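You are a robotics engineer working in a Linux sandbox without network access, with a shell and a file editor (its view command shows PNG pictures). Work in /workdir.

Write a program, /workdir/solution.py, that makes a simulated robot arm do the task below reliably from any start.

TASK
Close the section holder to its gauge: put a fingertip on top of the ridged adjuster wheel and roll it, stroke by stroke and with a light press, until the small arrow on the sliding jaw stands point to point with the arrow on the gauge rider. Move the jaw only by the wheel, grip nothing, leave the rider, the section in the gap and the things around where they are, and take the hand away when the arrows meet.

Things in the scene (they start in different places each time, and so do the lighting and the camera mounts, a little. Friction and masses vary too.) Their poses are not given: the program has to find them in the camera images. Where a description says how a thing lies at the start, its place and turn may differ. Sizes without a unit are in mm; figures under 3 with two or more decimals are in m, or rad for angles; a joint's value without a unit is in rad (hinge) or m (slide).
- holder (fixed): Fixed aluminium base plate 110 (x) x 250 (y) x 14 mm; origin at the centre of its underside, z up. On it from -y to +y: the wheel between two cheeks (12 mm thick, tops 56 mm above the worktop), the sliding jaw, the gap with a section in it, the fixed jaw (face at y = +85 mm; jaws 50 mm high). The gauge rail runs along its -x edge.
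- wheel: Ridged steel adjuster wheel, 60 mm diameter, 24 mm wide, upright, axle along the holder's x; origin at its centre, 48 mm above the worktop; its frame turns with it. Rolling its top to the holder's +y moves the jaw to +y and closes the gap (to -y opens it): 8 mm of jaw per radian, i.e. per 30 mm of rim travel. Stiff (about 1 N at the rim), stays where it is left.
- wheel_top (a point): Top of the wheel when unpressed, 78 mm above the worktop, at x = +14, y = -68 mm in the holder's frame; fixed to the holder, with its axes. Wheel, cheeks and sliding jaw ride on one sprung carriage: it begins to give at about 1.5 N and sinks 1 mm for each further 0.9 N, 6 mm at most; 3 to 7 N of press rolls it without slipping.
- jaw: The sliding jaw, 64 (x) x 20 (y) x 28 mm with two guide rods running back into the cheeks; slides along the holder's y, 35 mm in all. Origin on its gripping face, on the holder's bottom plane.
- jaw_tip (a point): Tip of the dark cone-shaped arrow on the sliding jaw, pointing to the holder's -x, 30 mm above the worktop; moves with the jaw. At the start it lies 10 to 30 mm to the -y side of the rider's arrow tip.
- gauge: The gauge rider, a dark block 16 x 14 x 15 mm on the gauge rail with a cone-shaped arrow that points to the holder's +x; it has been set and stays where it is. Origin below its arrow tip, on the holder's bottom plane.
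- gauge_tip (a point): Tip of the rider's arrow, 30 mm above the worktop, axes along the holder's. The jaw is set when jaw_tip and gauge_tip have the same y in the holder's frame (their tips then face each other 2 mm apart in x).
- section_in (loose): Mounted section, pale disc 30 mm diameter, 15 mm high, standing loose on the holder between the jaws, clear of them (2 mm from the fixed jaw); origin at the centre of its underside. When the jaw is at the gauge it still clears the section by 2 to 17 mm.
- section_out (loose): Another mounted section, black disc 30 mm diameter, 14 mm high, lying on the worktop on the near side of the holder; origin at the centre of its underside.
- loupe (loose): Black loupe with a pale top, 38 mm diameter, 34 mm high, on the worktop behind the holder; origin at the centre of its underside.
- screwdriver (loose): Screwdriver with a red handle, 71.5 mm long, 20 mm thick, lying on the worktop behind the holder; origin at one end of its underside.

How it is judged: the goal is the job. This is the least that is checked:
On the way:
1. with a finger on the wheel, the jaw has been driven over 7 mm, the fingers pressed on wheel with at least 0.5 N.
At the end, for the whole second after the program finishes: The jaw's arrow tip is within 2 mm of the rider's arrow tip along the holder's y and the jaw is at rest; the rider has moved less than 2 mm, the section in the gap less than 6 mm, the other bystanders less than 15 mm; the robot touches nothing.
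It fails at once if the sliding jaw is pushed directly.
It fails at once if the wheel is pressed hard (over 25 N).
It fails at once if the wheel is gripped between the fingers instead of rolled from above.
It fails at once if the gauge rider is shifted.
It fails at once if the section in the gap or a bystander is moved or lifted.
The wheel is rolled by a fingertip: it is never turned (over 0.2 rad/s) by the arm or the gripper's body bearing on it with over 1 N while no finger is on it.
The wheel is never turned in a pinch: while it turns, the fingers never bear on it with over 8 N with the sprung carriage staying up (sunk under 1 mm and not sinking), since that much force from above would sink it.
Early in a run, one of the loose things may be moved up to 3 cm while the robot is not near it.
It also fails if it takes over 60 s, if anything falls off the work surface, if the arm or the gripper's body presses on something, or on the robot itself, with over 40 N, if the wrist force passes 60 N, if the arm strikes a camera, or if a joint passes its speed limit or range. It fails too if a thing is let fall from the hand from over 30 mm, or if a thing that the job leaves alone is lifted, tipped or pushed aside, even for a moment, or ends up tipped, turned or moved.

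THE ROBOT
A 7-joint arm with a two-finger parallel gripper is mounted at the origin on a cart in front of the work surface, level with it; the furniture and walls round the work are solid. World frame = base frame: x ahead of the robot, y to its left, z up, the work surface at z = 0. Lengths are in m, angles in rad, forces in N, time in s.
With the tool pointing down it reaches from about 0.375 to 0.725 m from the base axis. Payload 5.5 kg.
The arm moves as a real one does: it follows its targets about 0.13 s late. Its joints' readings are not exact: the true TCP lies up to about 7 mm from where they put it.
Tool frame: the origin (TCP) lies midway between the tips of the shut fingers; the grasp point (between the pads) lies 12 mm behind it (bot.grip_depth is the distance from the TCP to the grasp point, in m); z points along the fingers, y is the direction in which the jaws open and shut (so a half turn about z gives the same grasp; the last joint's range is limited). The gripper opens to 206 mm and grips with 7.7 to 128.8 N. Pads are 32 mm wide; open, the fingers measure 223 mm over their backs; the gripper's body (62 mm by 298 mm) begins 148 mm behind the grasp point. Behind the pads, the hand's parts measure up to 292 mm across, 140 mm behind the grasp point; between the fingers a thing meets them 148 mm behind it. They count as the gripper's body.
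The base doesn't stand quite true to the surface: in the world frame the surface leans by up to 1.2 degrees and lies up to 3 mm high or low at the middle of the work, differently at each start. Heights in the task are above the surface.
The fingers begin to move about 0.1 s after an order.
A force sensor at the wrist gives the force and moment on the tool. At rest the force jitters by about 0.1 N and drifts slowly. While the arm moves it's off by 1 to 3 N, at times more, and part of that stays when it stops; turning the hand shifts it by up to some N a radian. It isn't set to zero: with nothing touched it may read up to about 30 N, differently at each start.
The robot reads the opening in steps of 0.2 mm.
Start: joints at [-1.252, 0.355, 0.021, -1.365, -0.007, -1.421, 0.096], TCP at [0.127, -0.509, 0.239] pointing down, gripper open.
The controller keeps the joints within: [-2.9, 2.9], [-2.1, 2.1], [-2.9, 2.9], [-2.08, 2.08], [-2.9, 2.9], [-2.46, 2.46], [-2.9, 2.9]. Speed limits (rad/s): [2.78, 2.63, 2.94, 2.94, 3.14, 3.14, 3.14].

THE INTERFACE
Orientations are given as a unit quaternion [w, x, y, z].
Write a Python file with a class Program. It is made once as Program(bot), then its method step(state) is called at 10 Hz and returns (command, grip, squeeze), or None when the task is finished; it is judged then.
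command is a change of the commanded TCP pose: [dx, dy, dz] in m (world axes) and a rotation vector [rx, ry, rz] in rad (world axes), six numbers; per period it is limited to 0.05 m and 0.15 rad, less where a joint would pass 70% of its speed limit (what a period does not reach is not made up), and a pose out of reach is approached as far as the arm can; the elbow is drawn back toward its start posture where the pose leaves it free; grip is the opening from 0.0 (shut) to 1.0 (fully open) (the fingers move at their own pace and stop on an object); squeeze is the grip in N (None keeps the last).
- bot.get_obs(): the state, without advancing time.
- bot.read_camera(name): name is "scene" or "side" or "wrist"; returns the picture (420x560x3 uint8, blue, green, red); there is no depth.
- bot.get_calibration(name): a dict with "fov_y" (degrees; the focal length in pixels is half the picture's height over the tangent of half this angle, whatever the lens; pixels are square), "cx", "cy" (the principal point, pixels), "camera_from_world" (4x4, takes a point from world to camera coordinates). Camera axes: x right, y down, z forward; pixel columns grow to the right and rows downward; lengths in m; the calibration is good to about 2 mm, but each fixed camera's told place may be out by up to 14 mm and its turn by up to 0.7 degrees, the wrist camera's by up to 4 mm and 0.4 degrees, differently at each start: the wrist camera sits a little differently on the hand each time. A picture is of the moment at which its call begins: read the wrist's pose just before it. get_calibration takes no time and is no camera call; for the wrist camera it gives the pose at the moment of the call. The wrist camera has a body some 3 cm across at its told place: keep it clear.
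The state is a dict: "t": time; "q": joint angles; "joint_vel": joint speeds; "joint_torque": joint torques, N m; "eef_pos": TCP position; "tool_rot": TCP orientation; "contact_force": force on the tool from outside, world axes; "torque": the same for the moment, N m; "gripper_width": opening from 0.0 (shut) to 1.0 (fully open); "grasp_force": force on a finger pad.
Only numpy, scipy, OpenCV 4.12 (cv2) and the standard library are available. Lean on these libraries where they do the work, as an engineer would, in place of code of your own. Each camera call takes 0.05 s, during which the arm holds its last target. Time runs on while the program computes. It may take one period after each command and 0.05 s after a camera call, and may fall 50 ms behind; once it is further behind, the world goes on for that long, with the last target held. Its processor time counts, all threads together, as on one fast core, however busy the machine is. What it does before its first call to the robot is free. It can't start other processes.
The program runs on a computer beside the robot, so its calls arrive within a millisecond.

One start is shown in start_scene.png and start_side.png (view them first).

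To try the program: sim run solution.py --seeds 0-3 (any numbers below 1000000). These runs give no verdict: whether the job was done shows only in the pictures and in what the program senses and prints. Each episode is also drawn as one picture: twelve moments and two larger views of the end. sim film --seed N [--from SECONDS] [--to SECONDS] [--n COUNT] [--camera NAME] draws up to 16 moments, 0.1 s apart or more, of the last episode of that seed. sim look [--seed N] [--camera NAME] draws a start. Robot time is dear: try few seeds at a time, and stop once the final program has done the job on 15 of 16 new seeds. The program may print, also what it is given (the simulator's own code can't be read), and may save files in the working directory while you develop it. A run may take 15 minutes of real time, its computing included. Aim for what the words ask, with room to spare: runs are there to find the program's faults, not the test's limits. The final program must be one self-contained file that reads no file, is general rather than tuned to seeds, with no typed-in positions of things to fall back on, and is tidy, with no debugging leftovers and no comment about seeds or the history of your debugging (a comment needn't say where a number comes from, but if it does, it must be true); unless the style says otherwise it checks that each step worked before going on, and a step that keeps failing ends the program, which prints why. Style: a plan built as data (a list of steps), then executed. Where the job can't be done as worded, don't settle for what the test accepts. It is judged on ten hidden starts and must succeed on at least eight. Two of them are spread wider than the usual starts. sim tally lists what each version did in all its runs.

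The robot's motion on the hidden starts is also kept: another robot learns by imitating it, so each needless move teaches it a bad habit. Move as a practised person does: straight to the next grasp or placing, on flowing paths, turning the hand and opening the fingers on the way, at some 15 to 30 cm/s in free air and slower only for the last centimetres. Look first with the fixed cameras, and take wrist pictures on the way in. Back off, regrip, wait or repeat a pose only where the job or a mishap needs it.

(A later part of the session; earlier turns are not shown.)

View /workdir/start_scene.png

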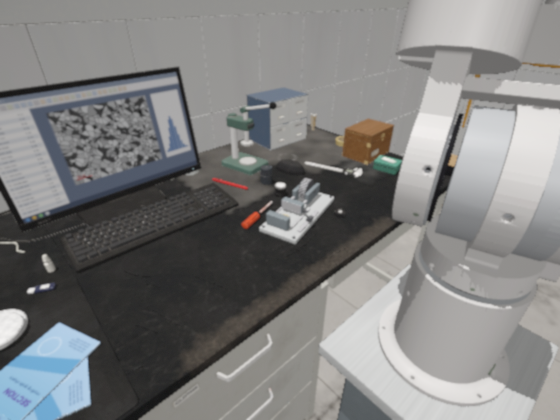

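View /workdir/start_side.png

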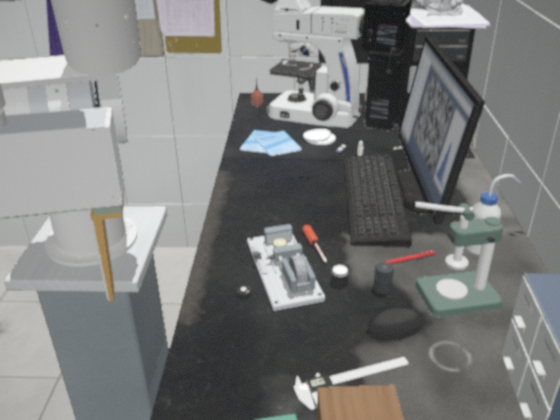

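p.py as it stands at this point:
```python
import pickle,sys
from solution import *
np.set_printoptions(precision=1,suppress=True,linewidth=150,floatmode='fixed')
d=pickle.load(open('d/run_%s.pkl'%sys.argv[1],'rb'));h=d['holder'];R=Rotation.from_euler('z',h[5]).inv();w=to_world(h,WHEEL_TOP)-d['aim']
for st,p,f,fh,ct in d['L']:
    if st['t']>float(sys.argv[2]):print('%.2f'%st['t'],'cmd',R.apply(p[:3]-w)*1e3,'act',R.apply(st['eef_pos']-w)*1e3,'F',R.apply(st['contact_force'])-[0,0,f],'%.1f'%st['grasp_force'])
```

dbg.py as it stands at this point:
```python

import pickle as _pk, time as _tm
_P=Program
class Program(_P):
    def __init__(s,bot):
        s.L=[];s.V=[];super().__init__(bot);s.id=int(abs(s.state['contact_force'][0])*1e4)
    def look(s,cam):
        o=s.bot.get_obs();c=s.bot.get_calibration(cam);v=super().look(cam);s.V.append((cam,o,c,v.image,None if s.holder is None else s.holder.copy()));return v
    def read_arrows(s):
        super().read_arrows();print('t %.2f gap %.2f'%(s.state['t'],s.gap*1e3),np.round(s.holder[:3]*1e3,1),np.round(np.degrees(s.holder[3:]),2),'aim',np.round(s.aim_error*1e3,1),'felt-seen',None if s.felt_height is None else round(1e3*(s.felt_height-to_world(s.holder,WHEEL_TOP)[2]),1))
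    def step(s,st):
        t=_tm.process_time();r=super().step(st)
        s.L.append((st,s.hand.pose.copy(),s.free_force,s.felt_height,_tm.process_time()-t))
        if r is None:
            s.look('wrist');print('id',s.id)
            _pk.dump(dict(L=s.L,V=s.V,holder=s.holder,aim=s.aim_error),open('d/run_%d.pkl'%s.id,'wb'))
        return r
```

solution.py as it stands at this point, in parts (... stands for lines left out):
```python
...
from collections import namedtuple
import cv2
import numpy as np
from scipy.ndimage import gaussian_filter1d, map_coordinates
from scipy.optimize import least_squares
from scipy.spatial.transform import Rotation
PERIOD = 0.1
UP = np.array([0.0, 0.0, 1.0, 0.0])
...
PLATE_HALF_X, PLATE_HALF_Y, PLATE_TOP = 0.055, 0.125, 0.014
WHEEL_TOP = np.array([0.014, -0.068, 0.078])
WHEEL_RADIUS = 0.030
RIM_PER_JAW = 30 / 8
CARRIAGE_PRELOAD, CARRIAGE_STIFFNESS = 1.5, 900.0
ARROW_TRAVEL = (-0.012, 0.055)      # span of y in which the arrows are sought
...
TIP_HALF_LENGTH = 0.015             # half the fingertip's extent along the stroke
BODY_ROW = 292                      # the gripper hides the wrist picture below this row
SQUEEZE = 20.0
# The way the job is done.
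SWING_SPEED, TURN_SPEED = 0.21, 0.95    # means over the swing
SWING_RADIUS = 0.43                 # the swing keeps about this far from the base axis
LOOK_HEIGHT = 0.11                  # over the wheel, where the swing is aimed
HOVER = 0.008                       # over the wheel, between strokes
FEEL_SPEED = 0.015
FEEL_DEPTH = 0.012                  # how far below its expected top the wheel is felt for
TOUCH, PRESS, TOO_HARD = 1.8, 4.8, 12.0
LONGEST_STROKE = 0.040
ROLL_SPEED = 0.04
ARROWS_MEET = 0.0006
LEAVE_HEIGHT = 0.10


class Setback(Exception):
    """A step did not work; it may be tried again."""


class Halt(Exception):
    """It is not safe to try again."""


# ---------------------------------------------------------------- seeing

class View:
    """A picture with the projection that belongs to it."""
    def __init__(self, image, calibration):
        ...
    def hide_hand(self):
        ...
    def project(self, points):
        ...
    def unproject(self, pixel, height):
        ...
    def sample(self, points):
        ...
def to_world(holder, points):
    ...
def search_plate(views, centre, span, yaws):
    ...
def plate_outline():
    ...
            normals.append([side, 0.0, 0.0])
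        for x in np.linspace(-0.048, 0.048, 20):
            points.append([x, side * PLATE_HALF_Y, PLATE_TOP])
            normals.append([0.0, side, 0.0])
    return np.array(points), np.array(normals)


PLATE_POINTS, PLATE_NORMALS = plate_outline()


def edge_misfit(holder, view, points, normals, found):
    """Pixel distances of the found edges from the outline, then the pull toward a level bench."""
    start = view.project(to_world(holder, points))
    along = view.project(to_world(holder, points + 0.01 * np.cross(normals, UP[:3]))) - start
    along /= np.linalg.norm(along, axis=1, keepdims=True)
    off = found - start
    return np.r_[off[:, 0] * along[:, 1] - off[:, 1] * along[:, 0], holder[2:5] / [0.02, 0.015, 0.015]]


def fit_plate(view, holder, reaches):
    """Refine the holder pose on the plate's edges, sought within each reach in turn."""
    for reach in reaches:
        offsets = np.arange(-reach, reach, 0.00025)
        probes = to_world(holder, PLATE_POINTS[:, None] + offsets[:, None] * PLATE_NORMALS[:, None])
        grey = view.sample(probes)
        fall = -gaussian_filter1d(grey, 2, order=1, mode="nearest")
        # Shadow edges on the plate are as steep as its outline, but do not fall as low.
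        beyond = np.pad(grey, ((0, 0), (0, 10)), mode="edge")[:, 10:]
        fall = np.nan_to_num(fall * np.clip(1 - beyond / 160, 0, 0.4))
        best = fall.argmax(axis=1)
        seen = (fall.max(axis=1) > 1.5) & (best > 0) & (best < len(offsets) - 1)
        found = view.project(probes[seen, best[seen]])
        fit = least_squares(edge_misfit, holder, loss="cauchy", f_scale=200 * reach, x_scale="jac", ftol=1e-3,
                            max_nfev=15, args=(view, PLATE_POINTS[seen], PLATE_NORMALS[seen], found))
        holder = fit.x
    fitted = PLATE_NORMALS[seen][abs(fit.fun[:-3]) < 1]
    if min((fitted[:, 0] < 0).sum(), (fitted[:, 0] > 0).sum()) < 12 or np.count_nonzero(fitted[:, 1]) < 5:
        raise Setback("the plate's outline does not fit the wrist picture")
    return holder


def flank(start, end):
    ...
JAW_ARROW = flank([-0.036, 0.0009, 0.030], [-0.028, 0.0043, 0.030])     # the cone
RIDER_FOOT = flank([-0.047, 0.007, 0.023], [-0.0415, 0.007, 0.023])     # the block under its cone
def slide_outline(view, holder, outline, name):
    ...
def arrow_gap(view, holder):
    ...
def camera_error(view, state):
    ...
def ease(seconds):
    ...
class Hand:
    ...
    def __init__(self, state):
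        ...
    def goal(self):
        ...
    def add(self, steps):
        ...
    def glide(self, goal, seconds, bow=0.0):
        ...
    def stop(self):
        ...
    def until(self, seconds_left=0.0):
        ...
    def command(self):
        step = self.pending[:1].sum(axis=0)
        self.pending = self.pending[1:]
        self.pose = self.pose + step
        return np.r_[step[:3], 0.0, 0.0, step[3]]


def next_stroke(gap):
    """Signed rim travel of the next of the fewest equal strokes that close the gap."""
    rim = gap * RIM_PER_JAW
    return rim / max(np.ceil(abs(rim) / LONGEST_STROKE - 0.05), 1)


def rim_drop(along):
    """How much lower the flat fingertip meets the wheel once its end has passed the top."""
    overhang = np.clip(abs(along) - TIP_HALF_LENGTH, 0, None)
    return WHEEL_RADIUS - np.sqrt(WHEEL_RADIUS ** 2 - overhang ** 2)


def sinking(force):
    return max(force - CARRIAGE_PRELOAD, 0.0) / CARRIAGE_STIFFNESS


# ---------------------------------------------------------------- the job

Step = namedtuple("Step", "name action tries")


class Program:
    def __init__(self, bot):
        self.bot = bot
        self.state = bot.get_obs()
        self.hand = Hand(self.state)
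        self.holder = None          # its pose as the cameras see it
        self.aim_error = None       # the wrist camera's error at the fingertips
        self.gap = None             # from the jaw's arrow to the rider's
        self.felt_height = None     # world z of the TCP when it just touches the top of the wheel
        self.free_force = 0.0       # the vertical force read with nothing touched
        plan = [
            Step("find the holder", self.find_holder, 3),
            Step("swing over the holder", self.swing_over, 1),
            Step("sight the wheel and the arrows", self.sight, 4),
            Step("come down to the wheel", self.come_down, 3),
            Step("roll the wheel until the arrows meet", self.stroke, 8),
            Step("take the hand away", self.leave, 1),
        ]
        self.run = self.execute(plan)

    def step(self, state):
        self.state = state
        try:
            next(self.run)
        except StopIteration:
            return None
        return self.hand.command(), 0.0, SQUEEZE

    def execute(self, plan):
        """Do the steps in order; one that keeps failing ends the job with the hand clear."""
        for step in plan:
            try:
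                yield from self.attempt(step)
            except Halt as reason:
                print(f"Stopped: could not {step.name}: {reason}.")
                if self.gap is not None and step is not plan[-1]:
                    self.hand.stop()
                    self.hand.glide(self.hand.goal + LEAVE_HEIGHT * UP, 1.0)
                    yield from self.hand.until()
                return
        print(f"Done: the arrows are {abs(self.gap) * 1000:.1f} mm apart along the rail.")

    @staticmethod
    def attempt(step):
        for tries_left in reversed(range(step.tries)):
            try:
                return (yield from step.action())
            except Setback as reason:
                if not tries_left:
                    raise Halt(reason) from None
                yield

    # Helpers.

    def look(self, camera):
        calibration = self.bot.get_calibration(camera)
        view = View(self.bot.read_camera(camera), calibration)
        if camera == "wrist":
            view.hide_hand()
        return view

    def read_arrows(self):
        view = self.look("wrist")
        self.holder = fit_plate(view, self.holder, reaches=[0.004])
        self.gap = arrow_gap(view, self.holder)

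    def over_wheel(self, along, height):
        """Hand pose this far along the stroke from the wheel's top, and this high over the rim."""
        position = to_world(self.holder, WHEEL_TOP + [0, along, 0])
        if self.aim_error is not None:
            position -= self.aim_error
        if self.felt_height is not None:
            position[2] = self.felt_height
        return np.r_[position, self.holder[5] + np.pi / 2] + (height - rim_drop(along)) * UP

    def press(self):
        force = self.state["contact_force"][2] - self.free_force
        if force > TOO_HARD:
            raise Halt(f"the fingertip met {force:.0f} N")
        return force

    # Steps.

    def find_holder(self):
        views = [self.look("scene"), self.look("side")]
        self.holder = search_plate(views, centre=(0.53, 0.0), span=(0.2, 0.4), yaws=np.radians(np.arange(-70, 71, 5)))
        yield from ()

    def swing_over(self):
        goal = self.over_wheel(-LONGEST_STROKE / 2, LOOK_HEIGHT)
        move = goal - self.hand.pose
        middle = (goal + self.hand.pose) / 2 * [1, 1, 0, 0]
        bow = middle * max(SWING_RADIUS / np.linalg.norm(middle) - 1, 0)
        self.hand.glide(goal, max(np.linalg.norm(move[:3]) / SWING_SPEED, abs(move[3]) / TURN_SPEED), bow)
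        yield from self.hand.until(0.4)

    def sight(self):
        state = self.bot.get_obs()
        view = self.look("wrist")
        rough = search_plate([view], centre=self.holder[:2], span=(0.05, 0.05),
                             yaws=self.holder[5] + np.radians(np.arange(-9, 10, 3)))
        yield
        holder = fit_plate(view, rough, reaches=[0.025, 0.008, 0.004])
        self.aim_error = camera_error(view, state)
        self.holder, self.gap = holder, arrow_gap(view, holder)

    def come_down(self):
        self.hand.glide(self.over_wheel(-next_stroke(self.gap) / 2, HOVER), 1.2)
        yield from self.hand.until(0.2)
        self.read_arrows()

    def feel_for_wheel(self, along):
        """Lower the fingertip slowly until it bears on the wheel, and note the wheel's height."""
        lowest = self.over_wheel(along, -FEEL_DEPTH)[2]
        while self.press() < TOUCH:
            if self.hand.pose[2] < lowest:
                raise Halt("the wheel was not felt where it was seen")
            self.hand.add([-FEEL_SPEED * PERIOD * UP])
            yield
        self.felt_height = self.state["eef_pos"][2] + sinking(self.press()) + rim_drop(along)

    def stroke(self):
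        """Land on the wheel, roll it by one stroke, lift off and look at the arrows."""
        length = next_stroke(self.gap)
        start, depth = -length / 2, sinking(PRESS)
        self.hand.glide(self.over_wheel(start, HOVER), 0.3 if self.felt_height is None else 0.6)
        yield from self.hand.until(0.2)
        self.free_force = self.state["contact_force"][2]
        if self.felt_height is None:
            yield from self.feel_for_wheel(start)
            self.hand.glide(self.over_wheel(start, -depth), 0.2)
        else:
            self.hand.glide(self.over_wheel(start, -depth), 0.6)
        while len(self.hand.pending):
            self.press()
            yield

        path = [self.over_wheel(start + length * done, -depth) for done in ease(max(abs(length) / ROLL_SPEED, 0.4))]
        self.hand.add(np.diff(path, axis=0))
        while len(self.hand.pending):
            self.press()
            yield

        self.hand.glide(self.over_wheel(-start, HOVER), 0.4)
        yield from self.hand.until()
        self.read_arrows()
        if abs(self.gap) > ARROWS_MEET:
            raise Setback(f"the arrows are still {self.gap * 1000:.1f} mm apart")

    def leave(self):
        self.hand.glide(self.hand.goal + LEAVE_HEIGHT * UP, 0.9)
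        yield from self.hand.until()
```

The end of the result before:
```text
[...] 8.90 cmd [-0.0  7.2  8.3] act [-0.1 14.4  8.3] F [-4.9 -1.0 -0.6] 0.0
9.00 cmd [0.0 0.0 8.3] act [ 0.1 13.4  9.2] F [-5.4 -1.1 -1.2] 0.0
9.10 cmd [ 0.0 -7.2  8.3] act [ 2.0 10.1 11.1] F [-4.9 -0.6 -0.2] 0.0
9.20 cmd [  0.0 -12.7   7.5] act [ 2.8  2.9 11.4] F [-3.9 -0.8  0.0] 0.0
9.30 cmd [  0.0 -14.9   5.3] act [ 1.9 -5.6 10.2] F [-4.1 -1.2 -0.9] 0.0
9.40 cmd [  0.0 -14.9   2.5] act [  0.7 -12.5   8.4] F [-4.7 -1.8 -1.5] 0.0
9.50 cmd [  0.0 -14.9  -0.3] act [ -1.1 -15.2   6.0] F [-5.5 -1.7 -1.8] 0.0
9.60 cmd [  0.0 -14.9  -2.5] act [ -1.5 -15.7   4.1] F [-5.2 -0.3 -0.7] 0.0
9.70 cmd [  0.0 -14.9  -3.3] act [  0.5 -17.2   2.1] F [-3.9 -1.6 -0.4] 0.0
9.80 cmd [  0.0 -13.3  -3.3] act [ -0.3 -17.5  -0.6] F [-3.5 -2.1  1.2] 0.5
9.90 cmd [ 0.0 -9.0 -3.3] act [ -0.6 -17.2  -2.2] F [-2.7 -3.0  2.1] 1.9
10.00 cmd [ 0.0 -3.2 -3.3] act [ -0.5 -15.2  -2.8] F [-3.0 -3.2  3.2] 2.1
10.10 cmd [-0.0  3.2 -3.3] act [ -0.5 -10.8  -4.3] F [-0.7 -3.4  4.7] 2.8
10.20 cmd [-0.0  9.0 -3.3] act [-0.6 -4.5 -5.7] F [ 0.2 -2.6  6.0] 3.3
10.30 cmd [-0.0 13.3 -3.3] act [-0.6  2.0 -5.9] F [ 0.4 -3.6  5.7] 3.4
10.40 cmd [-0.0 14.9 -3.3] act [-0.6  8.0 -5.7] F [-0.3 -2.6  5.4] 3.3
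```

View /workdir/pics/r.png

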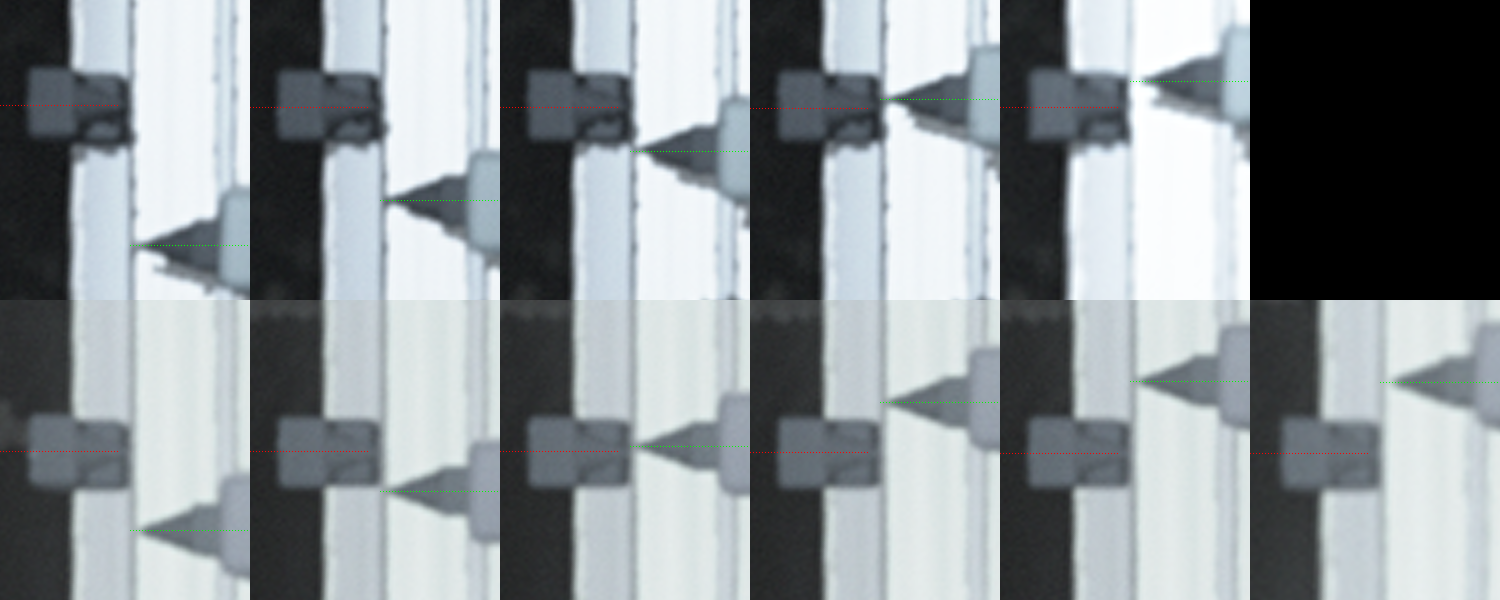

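```bash
cd /workdir; python3 - <<'E'
s=open('solution.py').read()
s=s[:s.index('# ---------------------------------------------------------------- the job')]
s=s.replace('''TOUCH, PRESS, TOO_HARD = 1.8, 4.8, 12.0
LONGEST_STROKE = 0.040
ROLL_SPEED = 0.04
ARROWS_MEET = 0.0006
''','''TOUCH, FIRM, PRESS, TOO_HARD = 1.6, 3.0, 4.4, 12.0
PRESS_GAIN = 0.3                    # share of the press error taken up per period
WRIST_FORCE_ERROR = 2.0
LONGEST_STROKE = 0.038
FARTHEST_LANDING = 0.013            # behind the wheel's top, so that the fingertip lands flat
ROLL_SPEED = 0.04
ARROWS_MEET = 0.0007
''')
s=s.replace('''def edge_misfit(holder, view, points, normals, found):
    """Pixel distances of the found edges from the outline, then the pull toward a level bench."""''','''def edge_misfit(holder, expected, view, points, normals, found):
    """Pixel distances of the found edges from the outline, then a weak pull to the expected pose."""''')
s=s.replace("holder[2:5] / [0.02, 0.015, 0.015]]","(holder - expected) / POSE_SPREAD]")
s=s.replace("PLATE_POINTS, PLATE_NORMALS = plate_outline()\n","PLATE_POINTS, PLATE_NORMALS = plate_outline()\nPOSE_SPREAD = np.array([0.03, 0.03, 0.02, 0.015, 0.015, 0.2])\n")
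s=s.replace('''def fit_plate(view, holder, reaches):
    """Refine the holder pose on the plate's edges, sought within each reach in turn."""
''','''def fit_plate(view, expected, reaches, need_end):
    """Refine the holder pose on the plate's edges, sought within each reach in turn."""
    holder = expected
''')
s=s.replace("args=(view, PLATE","args=(expected, view, PLATE")
s=s.replace('''fit.fun[:-3]) < 1]
    if min((fitted[:, 0] < 0).sum(), (fitted[:, 0] > 0).sum()) < 12 or np.count_nonzero(fitted[:, 1]) < 5:
''','''fit.fun[:-len(holder)]) < 1]
    on_sides = min((fitted[:, 0] < 0).sum(), (fitted[:, 0] > 0).sum())
    if on_sides < 12 or (need_end and np.count_nonzero(fitted[:, 1]) < 5):
''')
s=s.replace('''def next_stroke(gap):
    """Signed rim travel of the next of the fewest equal strokes that close the gap."""
    rim = gap * RIM_PER_JAW
    return rim / max(np.ceil(abs(rim) / LONGEST_STROKE - 0.05), 1)
''','''def next_stroke(gap):
    """Landing place and signed length of the next of the fewest equal strokes that close the gap."""
    rim = gap * RIM_PER_JAW
    length = rim / max(np.ceil(abs(rim) / LONGEST_STROKE - 0.05), 1)
    return np.clip(-length / 2, -FARTHEST_LANDING, FARTHEST_LANDING), length
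''')
s+='''# ---------------------------------------------------------------- the job

Step = namedtuple("Step", "name action tries", defaults=[1])
Repeat = namedtuple("Repeat", "name steps until limit")


class Program:
    def __init__(self, bot):
        self.bot = bot
        self.state = bot.get_obs()
        self.hand = Hand(self.state)
        self.holder = None          # its pose as the cameras see it
        self.aim_error = np.zeros(3)    # the wrist camera's error at the fingertips
        self.gap = None             # from the jaw's arrow to the rider's, as last seen
        self.rolled = 0.0           # rim travel since then
        self.felt_height = None     # world z of the TCP when it just touches the top of the wheel
        self.landed_at = None       # where along the stroke the fingertip took hold
        self.free_force = None      # the wrist force read with nothing touched
        self.run = self.carry_out([
            Step("find the holder", self.find_holder, tries=3),
            Step("swing over the holder", self.swing_over),
            Step("sight the wheel and the arrows", self.sight, tries=4),
            Step("come down to the wheel", self.come_down),
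            Step("check the aim", self.check_aim, tries=3),
            Repeat("bring the arrows together", until=self.arrows_meet, limit=7, steps=[
                Step("put the fingertip on the wheel", self.land),
                Step("roll the wheel", self.roll),
                Step("lift the fingertip", self.lift, tries=2),
                Step("read the arrows", self.read_arrows, tries=3),
            ]),
            Step("take the hand away", self.leave),
        ])

    def step(self, state):
        self.state = state
        try:
            next(self.run)
        except StopIteration:
            return None
        return self.hand.command(), 0.0, SQUEEZE

    # Running the plan. Actions yield once for each period that they let pass.

    def carry_out(self, plan):
        try:
            yield from self.execute(plan)
            print(f"Done: the arrows are {abs(self.gap) * 1000:.1f} mm apart along the rail.")
        except Halt as reason:
            print(f"Stopped: {reason}.")
            if self.gap is not None:
                self.hand.stop()
                self.hand.glide(self.hand.pose + LEAVE_HEIGHT * UP, 0.9)
            yield from self.hand.until()

    def execute(self, steps):
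        for step in steps:
            yield from self.repeat(step) if isinstance(step, Repeat) else self.attempt(step)

    def repeat(self, loop):
        for _ in range(loop.limit):
            yield from self.execute(loop.steps)
            if loop.until():
                return
        raise Halt(f"could not {loop.name} in {loop.limit} strokes")

    @staticmethod
    def attempt(step):
        for tries_left in reversed(range(step.tries)):
            try:
                return (yield from step.action() or ())
            except Setback as reason:
                if not tries_left:
                    raise Halt(f"could not {step.name}: {reason}") from None
                yield

    # Sensing and geometry.

    def look(self, camera):
        calibration = self.bot.get_calibration(camera)
        view = View(self.bot.read_camera(camera), calibration)
        if camera == "wrist":
            view.hide_hand()
        return view

    def over_wheel(self, along, height):
        """Hand pose this far along the stroke from the wheel's top, and this high over the rim."""
        position = to_world(self.holder, WHEEL_TOP + [0, along, 0]) - self.aim_error
        if self.felt_height is not None:
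            position[2] = self.felt_height
        return np.r_[position, self.holder[5] + np.pi / 2] + (height - rim_drop(along)) * UP

    def along(self):
        """Where the fingertip is along the stroke."""
        top = self.over_wheel(0.0, 0.0)
        return (self.state["eef_pos"][:2] - top[:2]) @ [np.cos(top[3]), np.sin(top[3])]

    def press(self):
        """The press on the wheel. The two pads share it and read it more exactly than the wrist."""
        force = self.state["contact_force"] - self.free_force
        if np.linalg.norm(force) > TOO_HARD:
            raise Setback(f"the fingertip met {np.linalg.norm(force):.0f} N")
        return max(2 * self.state["grasp_force"], force[2] - WRIST_FORCE_ERROR)

    def arrows_meet(self):
        return abs(self.gap) < ARROWS_MEET

    # The steps.

    def find_holder(self):
        views = [self.look("scene"), self.look("side")]
        self.holder = search_plate(views, centre=(0.53, 0.0), span=(0.2, 0.4), yaws=np.radians(np.arange(-70, 71, 5)))

    def swing_over(self):
        goal = self.over_wheel(-FARTHEST_LANDING, LOOK_HEIGHT)
        move = goal - self.hand.pose
        middle = (goal + self.hand.pose) / 2 * [1, 1, 0, 0]
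        bow = middle * max(SWING_RADIUS / np.linalg.norm(middle) - 1, 0)
        self.hand.glide(goal, max(np.linalg.norm(move[:3]) / SWING_SPEED, abs(move[3]) / TURN_SPEED), bow)
        yield from self.hand.until(0.4)
        if self.state["gripper_width"] > 0.02:
            raise Setback("the fingers did not shut")

    def sight(self):
        state = self.bot.get_obs()
        view = self.look("wrist")
        rough = search_plate([view], centre=self.holder[:2], span=(0.05, 0.05),
                             yaws=self.holder[5] + np.radians(np.arange(-9, 10, 3)))
        yield
        holder = fit_plate(view, rough, reaches=[0.025, 0.008, 0.004], need_end=True)
        self.aim_error, self.gap = camera_error(view, state), arrow_gap(view, holder)
        self.holder = holder

    def come_down(self):
        start, _ = next_stroke(self.gap)
        self.hand.glide(self.over_wheel(start, HOVER), 1.2)
        yield from self.hand.until(0.2)

    def check_aim(self):
        state = self.bot.get_obs()
        view = self.look("wrist")
        holder = fit_plate(view, self.holder, reaches=[0.004], need_end=False)
        self.aim_error, self.gap = camera_error(view, state), arrow_gap(view, holder)
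        self.holder = holder

    def land(self):
        """Set the fingertip on the wheel with a light press; the first time, feel for its height."""
        start, _ = next_stroke(self.gap)
        known = self.felt_height is not None
        self.free_force = self.state["contact_force"].copy()
        self.hand.glide(self.over_wheel(start, HOVER), 0.6 if known else 0.3)
        yield from self.hand.until(0.2)
        if known:
            self.hand.glide(self.over_wheel(start, -sinking(PRESS)), 0.6)
        yield from self.lower_until(TOUCH, start, FEEL_SPEED / 3 if known else FEEL_SPEED)
        self.landed_at = self.along()
        if not known:
            self.felt_height = self.state["eef_pos"][2] + sinking(self.press()) + rim_drop(start)
            self.hand.glide(self.over_wheel(start, -sinking(PRESS)), 0.2)
        yield from self.lower_until(FIRM, start, FEEL_SPEED / 3)

    def lower_until(self, force, along, speed):
        """Finish the move under way, then creep down, until the fingertip bears with this force."""
        while self.press() < force:
            if self.hand.pose[2] < self.over_wheel(along, -FEEL_DEPTH)[2]:
                raise Setback("the wheel was not felt where it was seen")
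            if not len(self.hand.pending):
                self.hand.add([-speed * PERIOD * UP])
            yield

    def roll(self):
        """Carry the wheel's rim along by one stroke, holding the press steady."""
        start, self.rolled = next_stroke(self.gap)
        travel = self.landed_at + self.rolled - start
        path = [self.over_wheel(start + travel * done, 0.0) for done in ease(max(abs(travel) / ROLL_SPEED, 0.4))]
        self.hand.add(np.diff(path, axis=0))
        while len(self.hand.pending):
            self.hand.add([PRESS_GAIN * np.clip(self.press() - PRESS, -1.5, 3) / CARRIAGE_STIFFNESS * UP])
            yield

    def lift(self):
        clear = max(self.over_wheel(0.0, HOVER)[2] - self.hand.goal[2], HOVER / 2)
        self.hand.glide(self.hand.goal + clear * UP, 0.4)
        yield from self.hand.until()
        if self.press() > TOUCH:
            raise Setback("it still bears on the wheel")

    def read_arrows(self):
        """Measure the gap anew; it must lie between what it was and what the stroke should leave."""
        gap = arrow_gap(self.look("wrist"), self.holder)
        low, high = sorted([self.gap, self.gap - self.rolled / RIM_PER_JAW])
        if not low - READING_SLACK < gap < high + READING_SLACK:
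            raise Setback(f"a gap of {gap * 1000:.1f} mm does not agree with the stroke")
        self.gap = gap

    def leave(self):
        self.hand.glide(self.hand.goal + LEAVE_HEIGHT * UP, 0.8)
        yield from self.hand.until()
        if self.state["eef_pos"][2] < self.felt_height + LEAVE_HEIGHT / 2:
            raise Setback("the hand did not rise")
'''
s=s.replace("LEAVE_HEIGHT = 0.10","READING_SLACK = 0.003\nLEAVE_HEIGHT = 0.10")
s=s.replace('''    """It is not safe to try again."""''','''    """A step keeps failing, so the job ends."""''')
open('solution.py','w').write(s)
d=open('dbg.py').read()
a=d.index('    def read_arrows');b=d.index('    def step')
d=d[:a]+'''    def read_arrows(s):
        super().read_arrows();s.G.append(round(s.gap*1e3,1))
    def sight(s):
        s.ns+=1;yield from super().sight();s.G.append(round(s.gap*1e3,1));s.h0=s.holder.copy()
    def check_aim(s):
        s.ns+=10;super().check_aim();s.G.append(round(s.gap*1e3,1))
    def roll(s):
        for _ in super().roll():
            s.F.append(2*s.state['grasp_force']);yield
'''+d[b:]
d=d.replace("s.L=[];","s.L=[];s.G=[];s.F=[];s.ns=0;")
d=d.replace("print('id',s.id)","np.set_printoptions(precision=1,suppress=True);print('id',s.id,'looks',s.ns,'gaps',np.array(s.G),'press %.1f-%.1f'%(min(s.F or [0]),max(s.F or [0])),'pose',s.holder*[1e3,1e3,1e3,57.3,57.3,57.3],'refit',(s.holder-s.h0)[:3]*1e3,'aim',s.aim_error[:2]*1e3,'felt-seen %.1f'%(1e3*((s.felt_height or 0)-to_world(s.holder,WHEEL_TOP)[2])))")
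open('dbg.py','w').write(d)
E
sed -i 's/-\[0,0,f\]/-R.apply(f if f is not None else [0,0,0])/' p.py
cat solution.py dbg.py > dev.py; sim run dev.py --seeds 0-3; python3 p.py 14950 4.2
```

```text
seed 0: ran (13.8 s)
  peaks (forces smoothed over 0.04 s; joint_speed as a share of its limit): {'wrist_N': 7.26, 'joint_speed': 0.23}
  printed:
    Done: the arrows are 0.2 mm apart along the rail.
    id 51761 looks 11 gaps [27.9 27.9 19.1  9.1 -0.2] press 3.1-5.9 pose [455.2 140.1   2.6   0.4  -0.1  15.8] refit [ 0.3  0.9 -0.6] aim [ 2.5 -1.4] felt-seen 2.3
seed 1: ran (10.4 s)
  peaks (forces smoothed over 0.04 s; joint_speed as a share of its limit): {'wrist_N': 17.98, 'joint_speed': 0.26}
  printed:
    Stopped: could not roll the wheel: the fingertip met 13 N.
    id 14950 looks 11 gaps [15.9 16.1  7.8] press 3.1-6.8 pose [478.5  -3.1  -1.7  -0.3   0.1  21. ] refit [0.1 0.2 0.2] aim [-1.1 -2.5] felt-seen 0.7
seed 2: ran (11.9 s)
  peaks (forces smoothed over 0.04 s; joint_speed as a share of its limit): {'wrist_N': 7.74, 'joint_speed': 0.22}
  printed:
    Done: the arrows are 0.3 mm apart along the rail.
    id 3867 looks 11 gaps [21.  21.  14.2  7.7 -0.3] press 3.4-5.5 pose [466.1   3.2  -5.4   0.8   0.  -18.5] refit [-0.1 -0.2 -1.1] aim [ 1.3 -2.5] felt-seen 4.8
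seed 3: ran (10.3 s)
  peaks (forces smoothed over 0.04 s; joint_speed as a share of its limit): {'wrist_N': 17.95, 'joint_speed': 0.28}
  printed:
    Stopped: could not roll the wheel: the fingertip met 21 N.
    id 47039 looks 11 gaps [29.2 29.4 19.6] press 3.2-6.5 pose [ 492.5 -103.    -2.9    0.6   -0.2    4.1] refit [-0.  -0.7 -0.5] aim [0.8 0.1] felt-seen 1.4
seed 0 drawn, picture: /workdir/pics/film_29_0.png
seed 1 drawn, picture: /workdir/pics/film_29_1.png
seed 2 drawn, picture: /workdir/pics/film_29_2.png
seed 3 drawn, picture: /workdir/pics/film_29_3.png
4 run
4.25 cmd [  0.4 -14.1   9.8] act [ -1.3 -14.1  25.7] F [0.0 0.0 0.0] 0.0
4.40 cmd [  0.2 -13.4   8.0] act [ -1.1 -14.6  15.0] F [-0.3  1.0  0.8] 0.0
4.50 cmd [  0.0 -13.0   8.1] act [  0.2 -15.6  11.6] F [0.8 0.7 0.7] 0.0
4.60 cmd [  0.0 -13.0   6.6] act [ -0.1 -16.0   9.6] F [0.4 0.0 0.8] 0.0
4.70 cmd [  0.0 -13.0   5.1] act [ -1.0 -14.5   8.4] F [0.1 0.4 0.5] 0.0
4.80 cmd [  0.0 -13.0   3.6] act [ -1.4 -13.6   7.1] F [0.4 0.7 1.2] 0.0
4.90 cmd [  0.0 -13.0   2.1] act [ -2.1 -12.9   5.0] F [0.1 0.7 1.0] 0.0
5.00 cmd [  0.0 -13.0   0.6] act [ -2.1 -12.7   3.3] F [-0.3  0.5  0.9] 0.0
5.10 cmd [  0.0 -13.0  -0.9] act [ -1.2 -13.1   2.1] F [0.4 0.8 0.8] 0.0
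5.20 cmd [  0.0 -13.0  -2.4] act [ -0.4 -13.4   1.0] F [0.3 0.8 1.1] 0.0
5.30 cmd [  0.0 -13.0  -2.5] act [ -0.3 -13.4  -0.4] F [-0.3  0.7  3.5] 1.2
5.40 cmd [  0.0 -11.3  -2.9] act [ -0.3 -13.4  -1.7] F [0.0 0.4 3.8] 1.6
5.50 cmd [ 0.0 -7.1 -3.1] act [ -0.3 -13.4  -2.1] F [-1.0 -0.8  4.5] 1.8
5.60 cmd [ 0.0 -1.3 -3.3] act [ -0.2 -12.4  -2.2] F [-3.7 -0.6  4.7] 1.9
5.70 cmd [-0.0  5.1 -3.5] act [ 1.2 -9.5 -2.2] F [-3.6 -1.3  4.7] 1.9
5.80 cmd [-0.0 10.9 -3.3] act [ 1.8 -3.7 -3.5] F [-0.7 -1.2  5.4] 2.5
5.90 cmd [-0.0 15.1 -2.8] act [ 1.7  3.7 -4.9] F [ 2.9 -0.0  6.2] 3.0
6.00 cmd [-0.0 16.8 -2.4] act [ 1.7 10.2 -4.7] F [ 1.8 -0.7  6.8] 2.9
6.10 cmd [-0.0 16.8 -0.6] act [ 1.7 14.8 -4.0] F [1.9 0.3 5.9] 2.6
6.20 cmd [-0.0 16.8  3.2] act [ 1.7 17.2 -3.4] F [0.7 0.9 5.3] 2.2
6.30 cmd [-0.0 16.8  7.0] act [ 1.5 17.6 -2.6] F [3.6 0.9 3.4] 1.8
6.40 cmd [-0.0 16.8  8.7] act [-0.7 17.7  0.2] F [1.1 1.5 1.1] 0.2
6.50 cmd [-0.0 14.6  8.7] act [-1.3 16.8  4.9] F [0.0 0.0 0.0] 0.0
6.65 cmd [-0.0  9.1  8.7] act [ 0.7 15.5  9.2] F [0.7 0.5 0.2] 0.0
6.75 cmd [-0.0  1.9  8.7] act [ 0.7 14.4 10.3] F [ 0.2  0.9 -0.0] 0.0
6.85 cmd [ 0.0 -5.3  8.7] act [ 1.7 11.3 11.8] F [0.3 1.9 0.0] 0.0
6.95 cmd [  0.0 -10.8   7.9] act [ 2.5  4.9 11.7] F [-0.3  1.7  0.7] 0.0
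7.05 cmd [  0.0 -13.0   5.8] act [ 2.0 -3.3 10.4] F [ 0.9  0.1 -0.2] 0.0
7.15 cmd [  0.0 -13.0   3.1] act [  1.0 -10.2   8.7] F [0.7 0.7 0.4] 0.0
7.25 cmd [  0.0 -13.0   0.4] act [ -1.0 -13.2   6.5] F [ 0.2 -0.4  0.1] 0.0
7.35 cmd [  0.0 -13.0  -1.7] act [ -2.3 -14.1   4.4] F [-1.1  0.8  0.3] 0.0
7.45 cmd [  0.0 -13.0  -2.5] act [ -0.5 -16.2   2.6] F [0.6 0.1 0.8] 0.0
7.55 cmd [  0.0 -13.0  -3.0] act [ -0.2 -16.0   0.4] F [-0.0  0.1  0.2] 0.0
7.65 cmd [  0.0 -11.5  -3.4] act [ -0.3 -14.9  -1.3] F [ 1.0 -0.9  3.2] 1.5
7.75 cmd [ 0.0 -7.6 -3.7] act [ -0.2 -14.0  -2.1] F [-0.5 -1.1  4.3] 1.8
7.85 cmd [ 0.0 -2.2 -3.8] act [ -0.2 -12.5  -2.6] F [-1.2 -0.6  4.6] 2.1
7.95 cmd [-0.0  3.6 -3.5] act [-0.3 -8.9 -3.9] F [ 1.5 -1.5  6.2] 2.6
8.05 cmd [-0.0  8.9 -2.7] act [-0.4 -3.3 -5.7] F [ 3.1 -0.2  6.1] 3.4
8.15 cmd [-0.0  8.9  0.7] act [-0.4  2.4 -6.0] F [ 2.4 -1.6 12.4] 6.1
8.25 cmd [-0.0  8.9  9.9] act [-0.4  8.0 -5.2] F [2.3 0.7 5.8] 3.1
8.35 cmd [-0.0  8.9 23.2] act [-0.4  9.8 -3.1] F [ 4.9 -0.5  3.5] 2.0
8.45 cmd [-0.0  8.9 39.0] act [-3.8 11.3  3.6] F [ 0.1  0.6 -1.8] 0.0
8.55 cmd [-0.0  8.9 55.6] act [-3.3 10.6 17.7] F [-0.1  1.3 -0.6] 0.0
8.65 cmd [-0.0  8.9 71.4] act [-0.8  9.4 34.7] F [0.3 0.8 0.3] 0.0
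8.75 cmd [-0.0  8.9 84.7] act [-0.2  9.1 51.5] F [0.7 0.3 0.3] 0.0
8.85 cmd [-0.0  8.9 93.9] act [-0.1  8.9 67.4] F [ 0.2 -0.3  0.7] 0.0
8.95 cmd [-0.0  8.9 97.3] act [ 0.4  8.6 81.2] F [-0.2  0.8  0.4] 0.0
9.05 cmd [-0.0  8.9 97.3] act [ 0.7  8.4 91.5] F [0.9 0.3 1.0] 0.0
```

```bash
cd /workdir; cat > q.py <<'E'
import pickle,sys
from solution import *
np.set_printoptions(precision=1,suppress=True,linewidth=190,floatmode='fixed',sign=' ')
d=pickle.load(open('d/run_%s.pkl'%sys.argv[1],'rb'));h=d['holder'];R=Rotation.from_euler('z',h[5]).inv();w=to_world(h,WHEEL_TOP)-d['aim']
q0=None
f=lambda a:' '.join('%6.1f'%x for x in a)
for st,p,ff,fh,ct in d['L']:
    if float(sys.argv[2])<st['t']<float(sys.argv[3]):
        if q0 is None:q0=st['q'];t0=st['joint_torque'];print(q0)
        e=Rotation.from_quat(st['tool_rot'],scalar_first=True).apply([0,0,1])
        print('%5.2f'%st['t'],'c',f(R.apply(p[:3]-w)[1:]*1e3),'a',f(R.apply(st['eef_pos']-w)*1e3),'P%5.1f'%(2*st['grasp_force']),'q',f((st['q']-q0)*1e3),'T',f((st['joint_torque']-t0)[[0,1,2,3,5]]),'tilt',f(e[:2]*1e3))
E
python3 q.py 14950 4.6 8.4; python3 q.py 47039 4.6 8.4
```

```text
[-0.2  0.4  0.2 -1.7 -0.1 -1.0 -1.9]
 4.70 c  -13.0    5.1 a   -1.0  -14.5    8.4 P  0.0 q    0.0    0.0    0.0    0.0    0.0    0.0    0.0 T    0.0    0.0    0.0    0.0    0.0 tilt   -0.7   -2.5
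 4.80 c  -13.0    3.6 a   -1.4  -13.6    7.1 P  0.0 q    8.5    2.5  -10.7   -0.0    5.1    3.1   -3.9 T    0.2    2.4   -1.1    6.0   -0.2 tilt   -1.3   -1.7
 4.90 c  -13.0    2.1 a   -2.1  -12.9    5.0 P  0.0 q   16.3    6.4  -21.1   -0.0    9.6    6.6   -7.8 T    0.8   -2.2   -1.3   12.8   -0.2 tilt   -2.8   -1.0
 5.00 c  -13.0    0.6 a   -2.1  -12.7    3.3 P  0.0 q   23.7   10.6  -31.3    1.2   13.8   10.0  -11.6 T    1.1   -5.2   -1.1   13.1   -0.2 tilt   -3.3   -0.5
 5.10 c  -13.0   -0.9 a   -1.2  -13.1    2.1 P  0.0 q   30.8   14.4  -41.1    3.7   17.8   13.6  -15.3 T    1.1   -5.2   -1.2   10.4   -0.3 tilt   -1.9   -0.3
 5.20 c  -13.0   -2.4 a   -0.4  -13.4    1.0 P  0.0 q   37.7   17.9  -50.4    5.8   21.6   17.1  -18.9 T    1.0   -4.4   -1.4    9.7   -0.3 tilt   -0.6   -0.2
 5.30 c  -13.0   -2.5 a   -0.3  -13.4   -0.4 P  2.5 q   44.3   21.3  -59.4    6.9   25.2   20.4  -22.3 T    1.0   -3.6   -1.4   10.3    0.0 tilt   -0.4   -0.1
 5.40 c  -11.3   -2.9 a   -0.3  -13.4   -1.7 P  3.3 q   50.7   24.5  -68.1    7.8   28.7   23.4  -25.8 T    0.6   -7.5   -1.1   11.7   -0.4 tilt   -0.5   -0.1
 5.50 c   -7.1   -3.1 a   -0.3  -13.4   -2.1 P  3.7 q   56.8   26.7  -76.3    9.6   32.3   24.5  -28.7 T    5.4   -8.9   -0.9    8.6    0.0 tilt   -0.4   -0.2
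 5.60 c   -1.3   -3.3 a   -0.2  -12.4   -2.2 P  3.8 q   64.6   27.3  -84.3   10.1   35.9   25.7  -29.5 T   11.7  -13.9    0.4    2.3    1.0 tilt   -0.0   -0.5
 5.70 c    5.1   -3.5 a    1.2   -9.5   -2.2 P  3.8 q   76.2   27.3  -92.3   10.0   40.0   28.1  -28.4 T   11.8  -40.7    1.2  -14.2    1.3 tilt    1.6   -0.4
 5.80 c   10.9   -3.3 a    1.8   -3.7   -3.5 P  5.0 q   91.4   27.3  -99.6    5.4   44.3   32.3  -21.6 T    7.5  -77.9    0.3  -15.3    0.6 tilt    0.7    0.2
 5.90 c   15.1   -2.8 a    1.7    3.7   -4.9 P  6.0 q  108.3   24.9 -106.4   -3.2   48.9   37.8  -14.2 T    0.9  -72.6   -2.6   -9.5   -2.0 tilt   -0.6    1.1
 6.00 c   16.8   -2.4 a    1.7   10.2   -4.7 P  5.8 q  124.3   20.7 -113.0   -9.7   52.9   40.6   -7.6 T   -3.7  -61.8   -3.1   -9.1   -1.6 tilt   -0.6    1.2
 6.10 c   16.8   -0.6 a    1.7   14.8   -4.0 P  5.1 q  137.5   17.5 -119.8  -13.1   56.6   41.3   -3.3 T   -7.4  -56.9   -2.5   -8.6   -1.2 tilt   -0.6    1.0
 6.20 c   16.8    3.2 a    1.7   17.2   -3.4 P  4.4 q  146.4   16.2 -126.3  -13.7   60.1   41.3   -2.3 T   -8.2  -65.3   -2.5   -4.7   -3.5 tilt   -0.3    1.1
 6.30 c   16.8    7.0 a    1.5   17.6   -2.6 P  3.6 q  151.1   14.9 -132.2  -13.7   63.4   41.4   -2.3 T   -3.6  -75.3   -3.2   10.9  -12.6 tilt    0.7    1.2
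 6.40 c   16.8    8.7 a   -0.7   17.7    0.2 P  0.4 q  153.9   11.4 -137.7  -10.6   66.7   32.4   -4.9 T    0.5  -72.0   -3.1   16.2  -10.8 tilt   -1.9    1.0
 6.50 c   14.6    8.7 a   -1.3   16.8    4.9 P  0.0 q  156.5    7.0 -143.3   -3.0   69.5   20.4   -8.0 T    2.6  -60.7   -1.8   10.6   -9.5 tilt   -2.2    0.3
 6.65 c    9.1    8.7 a    0.7   15.5    9.2 P  0.0 q  160.5    4.1 -149.7    5.8   72.6   13.4  -12.3 T   -3.7  -49.2   -2.8    8.6  -10.1 tilt    2.2   -0.0
 6.75 c    1.9    8.7 a    0.7   14.4   10.3 P  0.0 q  160.9    4.1 -153.3    9.0   74.7   10.9  -18.5 T  -22.0   -2.9   -4.6   17.0  -10.0 tilt    2.7    0.2
 6.85 c   -5.3    8.7 a    1.7   11.3   11.8 P  0.0 q  160.0    6.0 -158.3   16.6   76.6    7.6  -29.3 T  -52.2   22.1   -2.8   17.0  -10.0 tilt    4.8   -0.2
 6.95 c  -10.8    7.9 a    2.5    4.9   11.7 P  0.0 q  152.8   13.8 -162.9   28.6   78.3    3.8  -42.9 T  -46.3    7.0   -2.9   12.0  -10.2 tilt    5.0   -0.2
 7.05 c  -13.0    5.8 a    2.0   -3.3   10.4 P  0.0 q  141.3   23.8 -167.2   40.8   79.6   -0.0  -56.4 T  -32.7   -8.2   -2.5    7.8   -9.9 tilt    3.3   -0.2
 7.15 c  -13.0    3.1 a    1.0  -10.2    8.7 P  0.0 q  131.6   32.5 -171.3   49.4   81.1   -1.4  -67.3 T  -22.2  -14.1   -2.0    4.6   -9.4 tilt    1.7   -0.2
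 7.25 c  -13.0    0.4 a   -1.0  -13.2    6.5 P  0.0 q  128.0   38.6 -175.4   52.0   82.7   -1.4  -73.7 T  -22.1  -12.8   -2.1    4.9   -4.1 tilt   -1.9   -0.1
 7.35 c  -13.0   -1.7 a   -2.3  -14.1    4.4 P  0.0 q  128.0   42.8 -179.3   52.0   84.7    0.3  -76.8 T   -2.3   -7.6   -3.3   -3.6    1.1 tilt   -4.5    0.2
 7.45 c  -13.0   -2.5 a   -0.5  -16.2    2.6 P  0.0 q  128.7   46.3 -183.4   51.9   86.4    9.1  -78.7 T    7.6   -6.5   -2.7  -11.6   -0.6 tilt    0.5   -0.0
 7.55 c  -13.0   -3.0 a   -0.2  -16.0    0.4 P  0.0 q  132.2   49.6 -187.5   49.8   88.1   15.2  -80.4 T    3.4  -10.2   -2.4   -9.0   -0.6 tilt    1.1   -0.1
 7.65 c  -11.5   -3.4 a   -0.3  -14.9   -1.3 P  3.1 q  136.6   51.9 -191.1   47.7   89.7   19.0  -82.0 T    0.4   -8.7   -2.8   -7.9   -1.0 tilt    0.4   -0.2
 7.75 c   -7.6   -3.7 a   -0.2  -14.0   -2.1 P  3.6 q  140.8   53.1 -194.5   47.2   91.4   20.5  -83.1 T    3.8   -9.0   -2.6  -10.7   -0.1 tilt    0.0   -0.2
 7.85 c   -2.2   -3.8 a   -0.2  -12.5   -2.6 P  4.1 q  146.1   53.4 -198.2   45.5   93.2   22.4  -83.1 T    9.8  -17.8   -1.6  -13.2    0.2 tilt   -0.1   -0.4
 7.95 c    3.6   -3.5 a   -0.3   -8.9   -3.9 P  5.3 q  154.7   53.4 -201.8   41.1   95.3   25.9  -79.2 T    9.8  -48.0   -1.7  -13.7   -0.7 tilt   -1.1   -0.1
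 8.05 c    8.9   -2.7 a   -0.4   -3.3   -5.7 P  6.8 q  166.5   53.3 -205.2   34.8   97.6   29.9  -72.3 T    4.7  -77.6   -3.4  -13.2   -1.9 tilt   -3.4    0.4
 8.15 c    8.9    0.7 a   -0.4    2.4   -6.0 P 12.2 q  179.4   50.6 -208.7   28.8   99.2   32.1  -64.4 T    1.1  -69.1   -2.7  -15.6   -1.4 tilt   -4.5   -0.0
 8.25 c    8.9    9.9 a   -0.4    8.0   -5.2 P  6.2 q  191.1   46.1 -212.0   23.6  101.8   32.8  -58.3 T  -13.6  -64.4   -3.6   -4.6   -4.4 tilt   -4.8    0.5
 8.35 c    8.9   23.2 a   -0.4    9.8   -3.1 P  4.1 q  196.4   41.8 -214.7   23.0  103.1   30.1  -56.9 T   -7.8  -86.5   -2.0   16.1  -13.6 tilt   -3.7    0.2
[-0.4  0.5  0.2 -1.7 -0.1 -1.0 -1.8]
 4.70 c  -13.0    0.4 a   -1.4  -12.8    3.3 P  0.0 q    0.0    0.0    0.0    0.0    0.0    0.0    0.0 T    0.0    0.0    0.0    0.0    0.0 tilt   -2.3    0.5
 4.80 c  -13.0   -1.1 a   -0.5  -13.2    2.2 P  0.0 q    6.5    3.6   -9.2    2.4    3.8    3.5   -3.6 T    0.2   -0.3   -0.0   -1.7   -0.0 tilt   -0.9    0.2
 4.90 c  -13.0   -2.6 a   -0.2  -13.3    0.9 P  1.2 q   12.8    7.0  -18.0    3.8    7.5    6.9   -7.1 T    0.2    0.3   -0.1   -1.4    0.1 tilt   -0.4    0.1
 5.00 c  -11.8   -2.7 a   -0.2  -13.3   -0.5 P  3.2 q   18.8   10.2  -26.4    4.6   11.1   10.2  -10.4 T    0.1    1.3   -0.3   -1.2    0.3 tilt   -0.3    0.1
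 5.10 c   -8.4   -2.3 a   -0.1  -13.3   -1.8 P  4.2 q   24.8   13.2  -34.5    5.3   14.6   13.2  -13.3 T    3.0   -5.0    0.2   -1.3   -0.1 tilt   -0.3    0.0
 5.20 c   -3.6   -2.3 a   -0.1  -12.6   -2.2 P  4.5 q   31.8   14.6  -42.4    6.0   18.0   14.7  -14.4 T    8.4   -8.2    1.3   -3.9   -0.1 tilt   -0.2   -0.4
 5.30 c    2.2   -2.3 a    0.0   -9.9   -2.2 P  4.5 q   41.6   14.5  -49.8    6.0   22.1   15.1  -14.4 T    9.5  -26.3    1.8  -12.6    1.6 tilt   -0.6   -0.2
 5.40 c    8.2   -2.2 a    1.2   -5.6   -2.2 P  4.6 q   54.6   14.5  -56.9    5.6   26.2   16.6   -9.8 T    7.7  -55.8    2.2  -25.3    1.8 tilt    0.0   -0.0
 5.50 c   14.0   -1.9 a    1.5    0.4   -3.3 P  5.4 q   69.5   14.1  -63.7    1.3   30.3   20.0   -3.1 T    4.4  -71.1    1.1  -21.9    0.8 tilt   -0.8    0.6
 5.60 c   18.8   -1.7 a    1.4    6.9   -3.7 P  5.7 q   85.0   11.7  -70.1   -4.2   34.4   23.3    4.0 T    1.6  -65.3    0.2  -20.2    0.2 tilt   -1.2    1.0
 5.70 c   22.2   -2.0 a    1.4   12.8   -3.3 P  5.4 q  100.0    8.6  -76.6   -8.7   38.1   25.1   10.9 T   -0.5  -59.8    0.3  -20.3    0.6 tilt   -1.3    1.0
 5.80 c   23.4   -2.1 a    1.5   17.9   -3.0 P  5.0 q  113.4    6.2  -82.8  -12.1   41.7   26.7   16.6 T   -2.8  -56.2    0.2  -20.0    0.8 tilt   -1.2    0.9
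 5.90 c   23.4   -0.3 a    1.6   21.7   -3.1 P  5.0 q  124.3    5.1  -88.9  -14.4   45.2   28.6   19.8 T   -6.4  -58.0   -0.6  -19.3    0.1 tilt   -1.0    1.0
 6.00 c   23.4    3.6 a    1.4   23.6   -3.0 P  3.8 q  131.6    4.8  -94.5  -15.1   48.4   29.3   20.6 T   -6.9  -68.2   -1.3  -17.3   -1.4 tilt   -0.9    1.1
 6.10 c   23.4    7.6 a    1.2   23.7   -1.9 P  3.0 q  135.4    2.8  -99.9  -15.1   51.4   29.3   20.6 T   -2.3  -71.6   -1.1   -2.8   -9.7 tilt    0.7    0.8
 6.20 c   23.4    9.4 a   -0.4   23.7    1.0 P  0.0 q  137.9   -1.3 -104.7  -13.0   54.7   22.5   18.0 T    0.4  -66.6   -1.5    6.2  -10.7 tilt   -0.3    0.9
 6.30 c   20.7    9.4 a   -1.0   23.2    5.7 P  0.0 q  140.4   -5.8 -109.4   -5.8   57.4   10.4   15.0 T    1.8  -56.0   -0.9   -0.2   -9.3 tilt   -1.1    0.5
 6.45 c   14.0    9.4 a    1.2   22.2   10.1 P  0.0 q  144.0   -8.5 -115.0    3.2   60.4    3.1   10.8 T   -5.8  -44.5   -1.8   -3.2   -9.8 tilt    2.9   -0.6
 6.55 c    5.2    9.4 a    1.1   21.0   11.1 P  0.0 q  144.1   -8.5 -118.4    6.4   62.4    0.4    3.8 T  -37.1    1.3   -3.1    5.5   -9.8 tilt    3.2   -0.5
 6.65 c   -3.6    9.4 a    2.0   17.2   12.5 P  0.0 q  141.2   -6.5 -122.9   13.7   64.3   -3.1   -8.9 T  -57.5   26.4   -2.5    5.8   -9.9 tilt    4.9   -1.0
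 6.75 c  -10.3    8.5 a    2.5    8.7   12.4 P  0.0 q  129.7    1.2 -127.1   25.8   65.8   -7.2  -24.9 T  -46.4   11.5   -1.8    0.8   -9.9 tilt    4.9   -1.3
 6.85 c  -13.0    6.4 a    1.8   -1.5   11.1 P  0.0 q  114.3   11.2 -131.1   38.4   67.0  -11.3  -41.0 T  -31.1   -3.9   -0.8   -3.6   -9.7 tilt    3.2   -1.0
 6.95 c  -13.0    3.7 a    0.9   -9.9    9.4 P  0.0 q  102.0   19.9 -134.8   47.3   68.3  -12.9  -53.8 T  -19.8  -10.2   -0.4   -7.1   -9.2 tilt    1.6   -0.7
 7.05 c  -13.0    1.0 a   -0.9  -13.6    7.1 P  0.0 q   97.0   25.9 -138.4   50.1   69.9  -12.9  -61.2 T  -20.2   -9.0   -0.7   -6.8   -4.3 tilt   -1.6    0.1
 7.15 c  -13.0   -1.0 a   -2.2  -14.4    5.1 P  0.0 q   97.0   29.9 -141.9   50.1   71.8  -11.7  -64.4 T   -3.2   -3.4   -2.3  -15.5    1.4 tilt   -4.3    1.2
 7.25 c  -13.0   -1.9 a   -0.2  -16.2    3.3 P  0.0 q   97.7   33.2 -145.5   49.9   73.3   -3.2  -66.3 T    6.6   -2.0   -1.6  -23.3   -0.4 tilt    0.4   -0.1
 7.35 c  -13.0   -2.4 a    0.1  -16.0    1.0 P  0.4 q  100.8   36.3 -149.2   47.6   75.0    3.0  -67.8 T    2.5   -5.5   -1.3  -20.2   -0.3 tilt    1.0   -0.3
 7.45 c  -13.0   -2.9 a   -0.0  -15.0   -0.7 P  2.7 q  104.9   38.4 -152.5   45.5   76.4    6.8  -69.2 T   -0.3   -3.9   -1.4  -19.6   -1.1 tilt    0.5   -0.3
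 7.55 c  -11.8   -3.1 a    0.1  -14.1   -1.4 P  3.8 q  108.5   39.7 -155.5   45.1   78.1    8.3  -70.6 T   -0.8   -0.7   -1.6  -21.1   -0.3 tilt    0.3   -0.2
 7.65 c   -8.6   -3.1 a    0.1  -13.6   -1.9 P  4.2 q  111.4   40.8 -158.5   45.1   79.6    9.4  -71.6 T    2.9   -2.7   -1.1  -22.7   -0.0 tilt    0.2   -0.3
 7.75 c   -4.0   -3.1 a    0.1  -12.6   -2.3 P  4.6 q  115.3   41.2 -161.5   44.1   81.3   10.9  -71.7 T    8.0   -8.1   -0.7  -24.0   -0.2 tilt    0.2   -0.3
 7.85 c    1.5   -2.8 a    0.1   -9.7   -3.1 P  5.3 q  122.2   41.2 -164.5   41.2   83.1   13.2  -69.0 T    7.9  -29.1   -1.1  -24.8   -0.9 tilt   -0.4    0.1
 7.95 c    7.3   -2.1 a    0.0   -5.1   -4.4 P  6.5 q  132.0   41.2 -167.3   37.0   85.1   15.9  -63.0 T    5.1  -57.0   -2.0  -25.5   -1.8 tilt   -1.9    0.7
 8.05 c    7.3    1.4 a    0.1    0.4   -5.3 P 21.5 q  143.6   40.4 -170.2   32.4   86.7   18.3  -55.4 T    2.8  -69.0   -2.1  -28.3   -2.1 tilt   -3.3    1.0
 8.15 c    7.3   10.6 a    0.0    5.7   -4.7 P  6.4 q  154.9   37.0 -173.1   28.3   88.6   18.6  -49.0 T  -13.8  -62.2   -2.0  -18.8   -4.7 tilt   -3.9    1.2
 8.25 c    7.3   23.9 a   -0.2    8.0   -2.6 P  4.3 q  160.2   33.0 -175.2   27.6   90.0   15.6  -47.4 T   -8.2  -79.5   -1.0    1.9  -12.6 tilt   -3.5    1.2
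 8.35 c    7.3   39.6 a   -3.9    9.3    3.7 P  0.0 q  160.9   24.6 -176.3   33.5   91.7   -5.3  -47.3 T   -5.7  -98.0   -1.7   16.9  -11.1 tilt   -9.9    3.0
```

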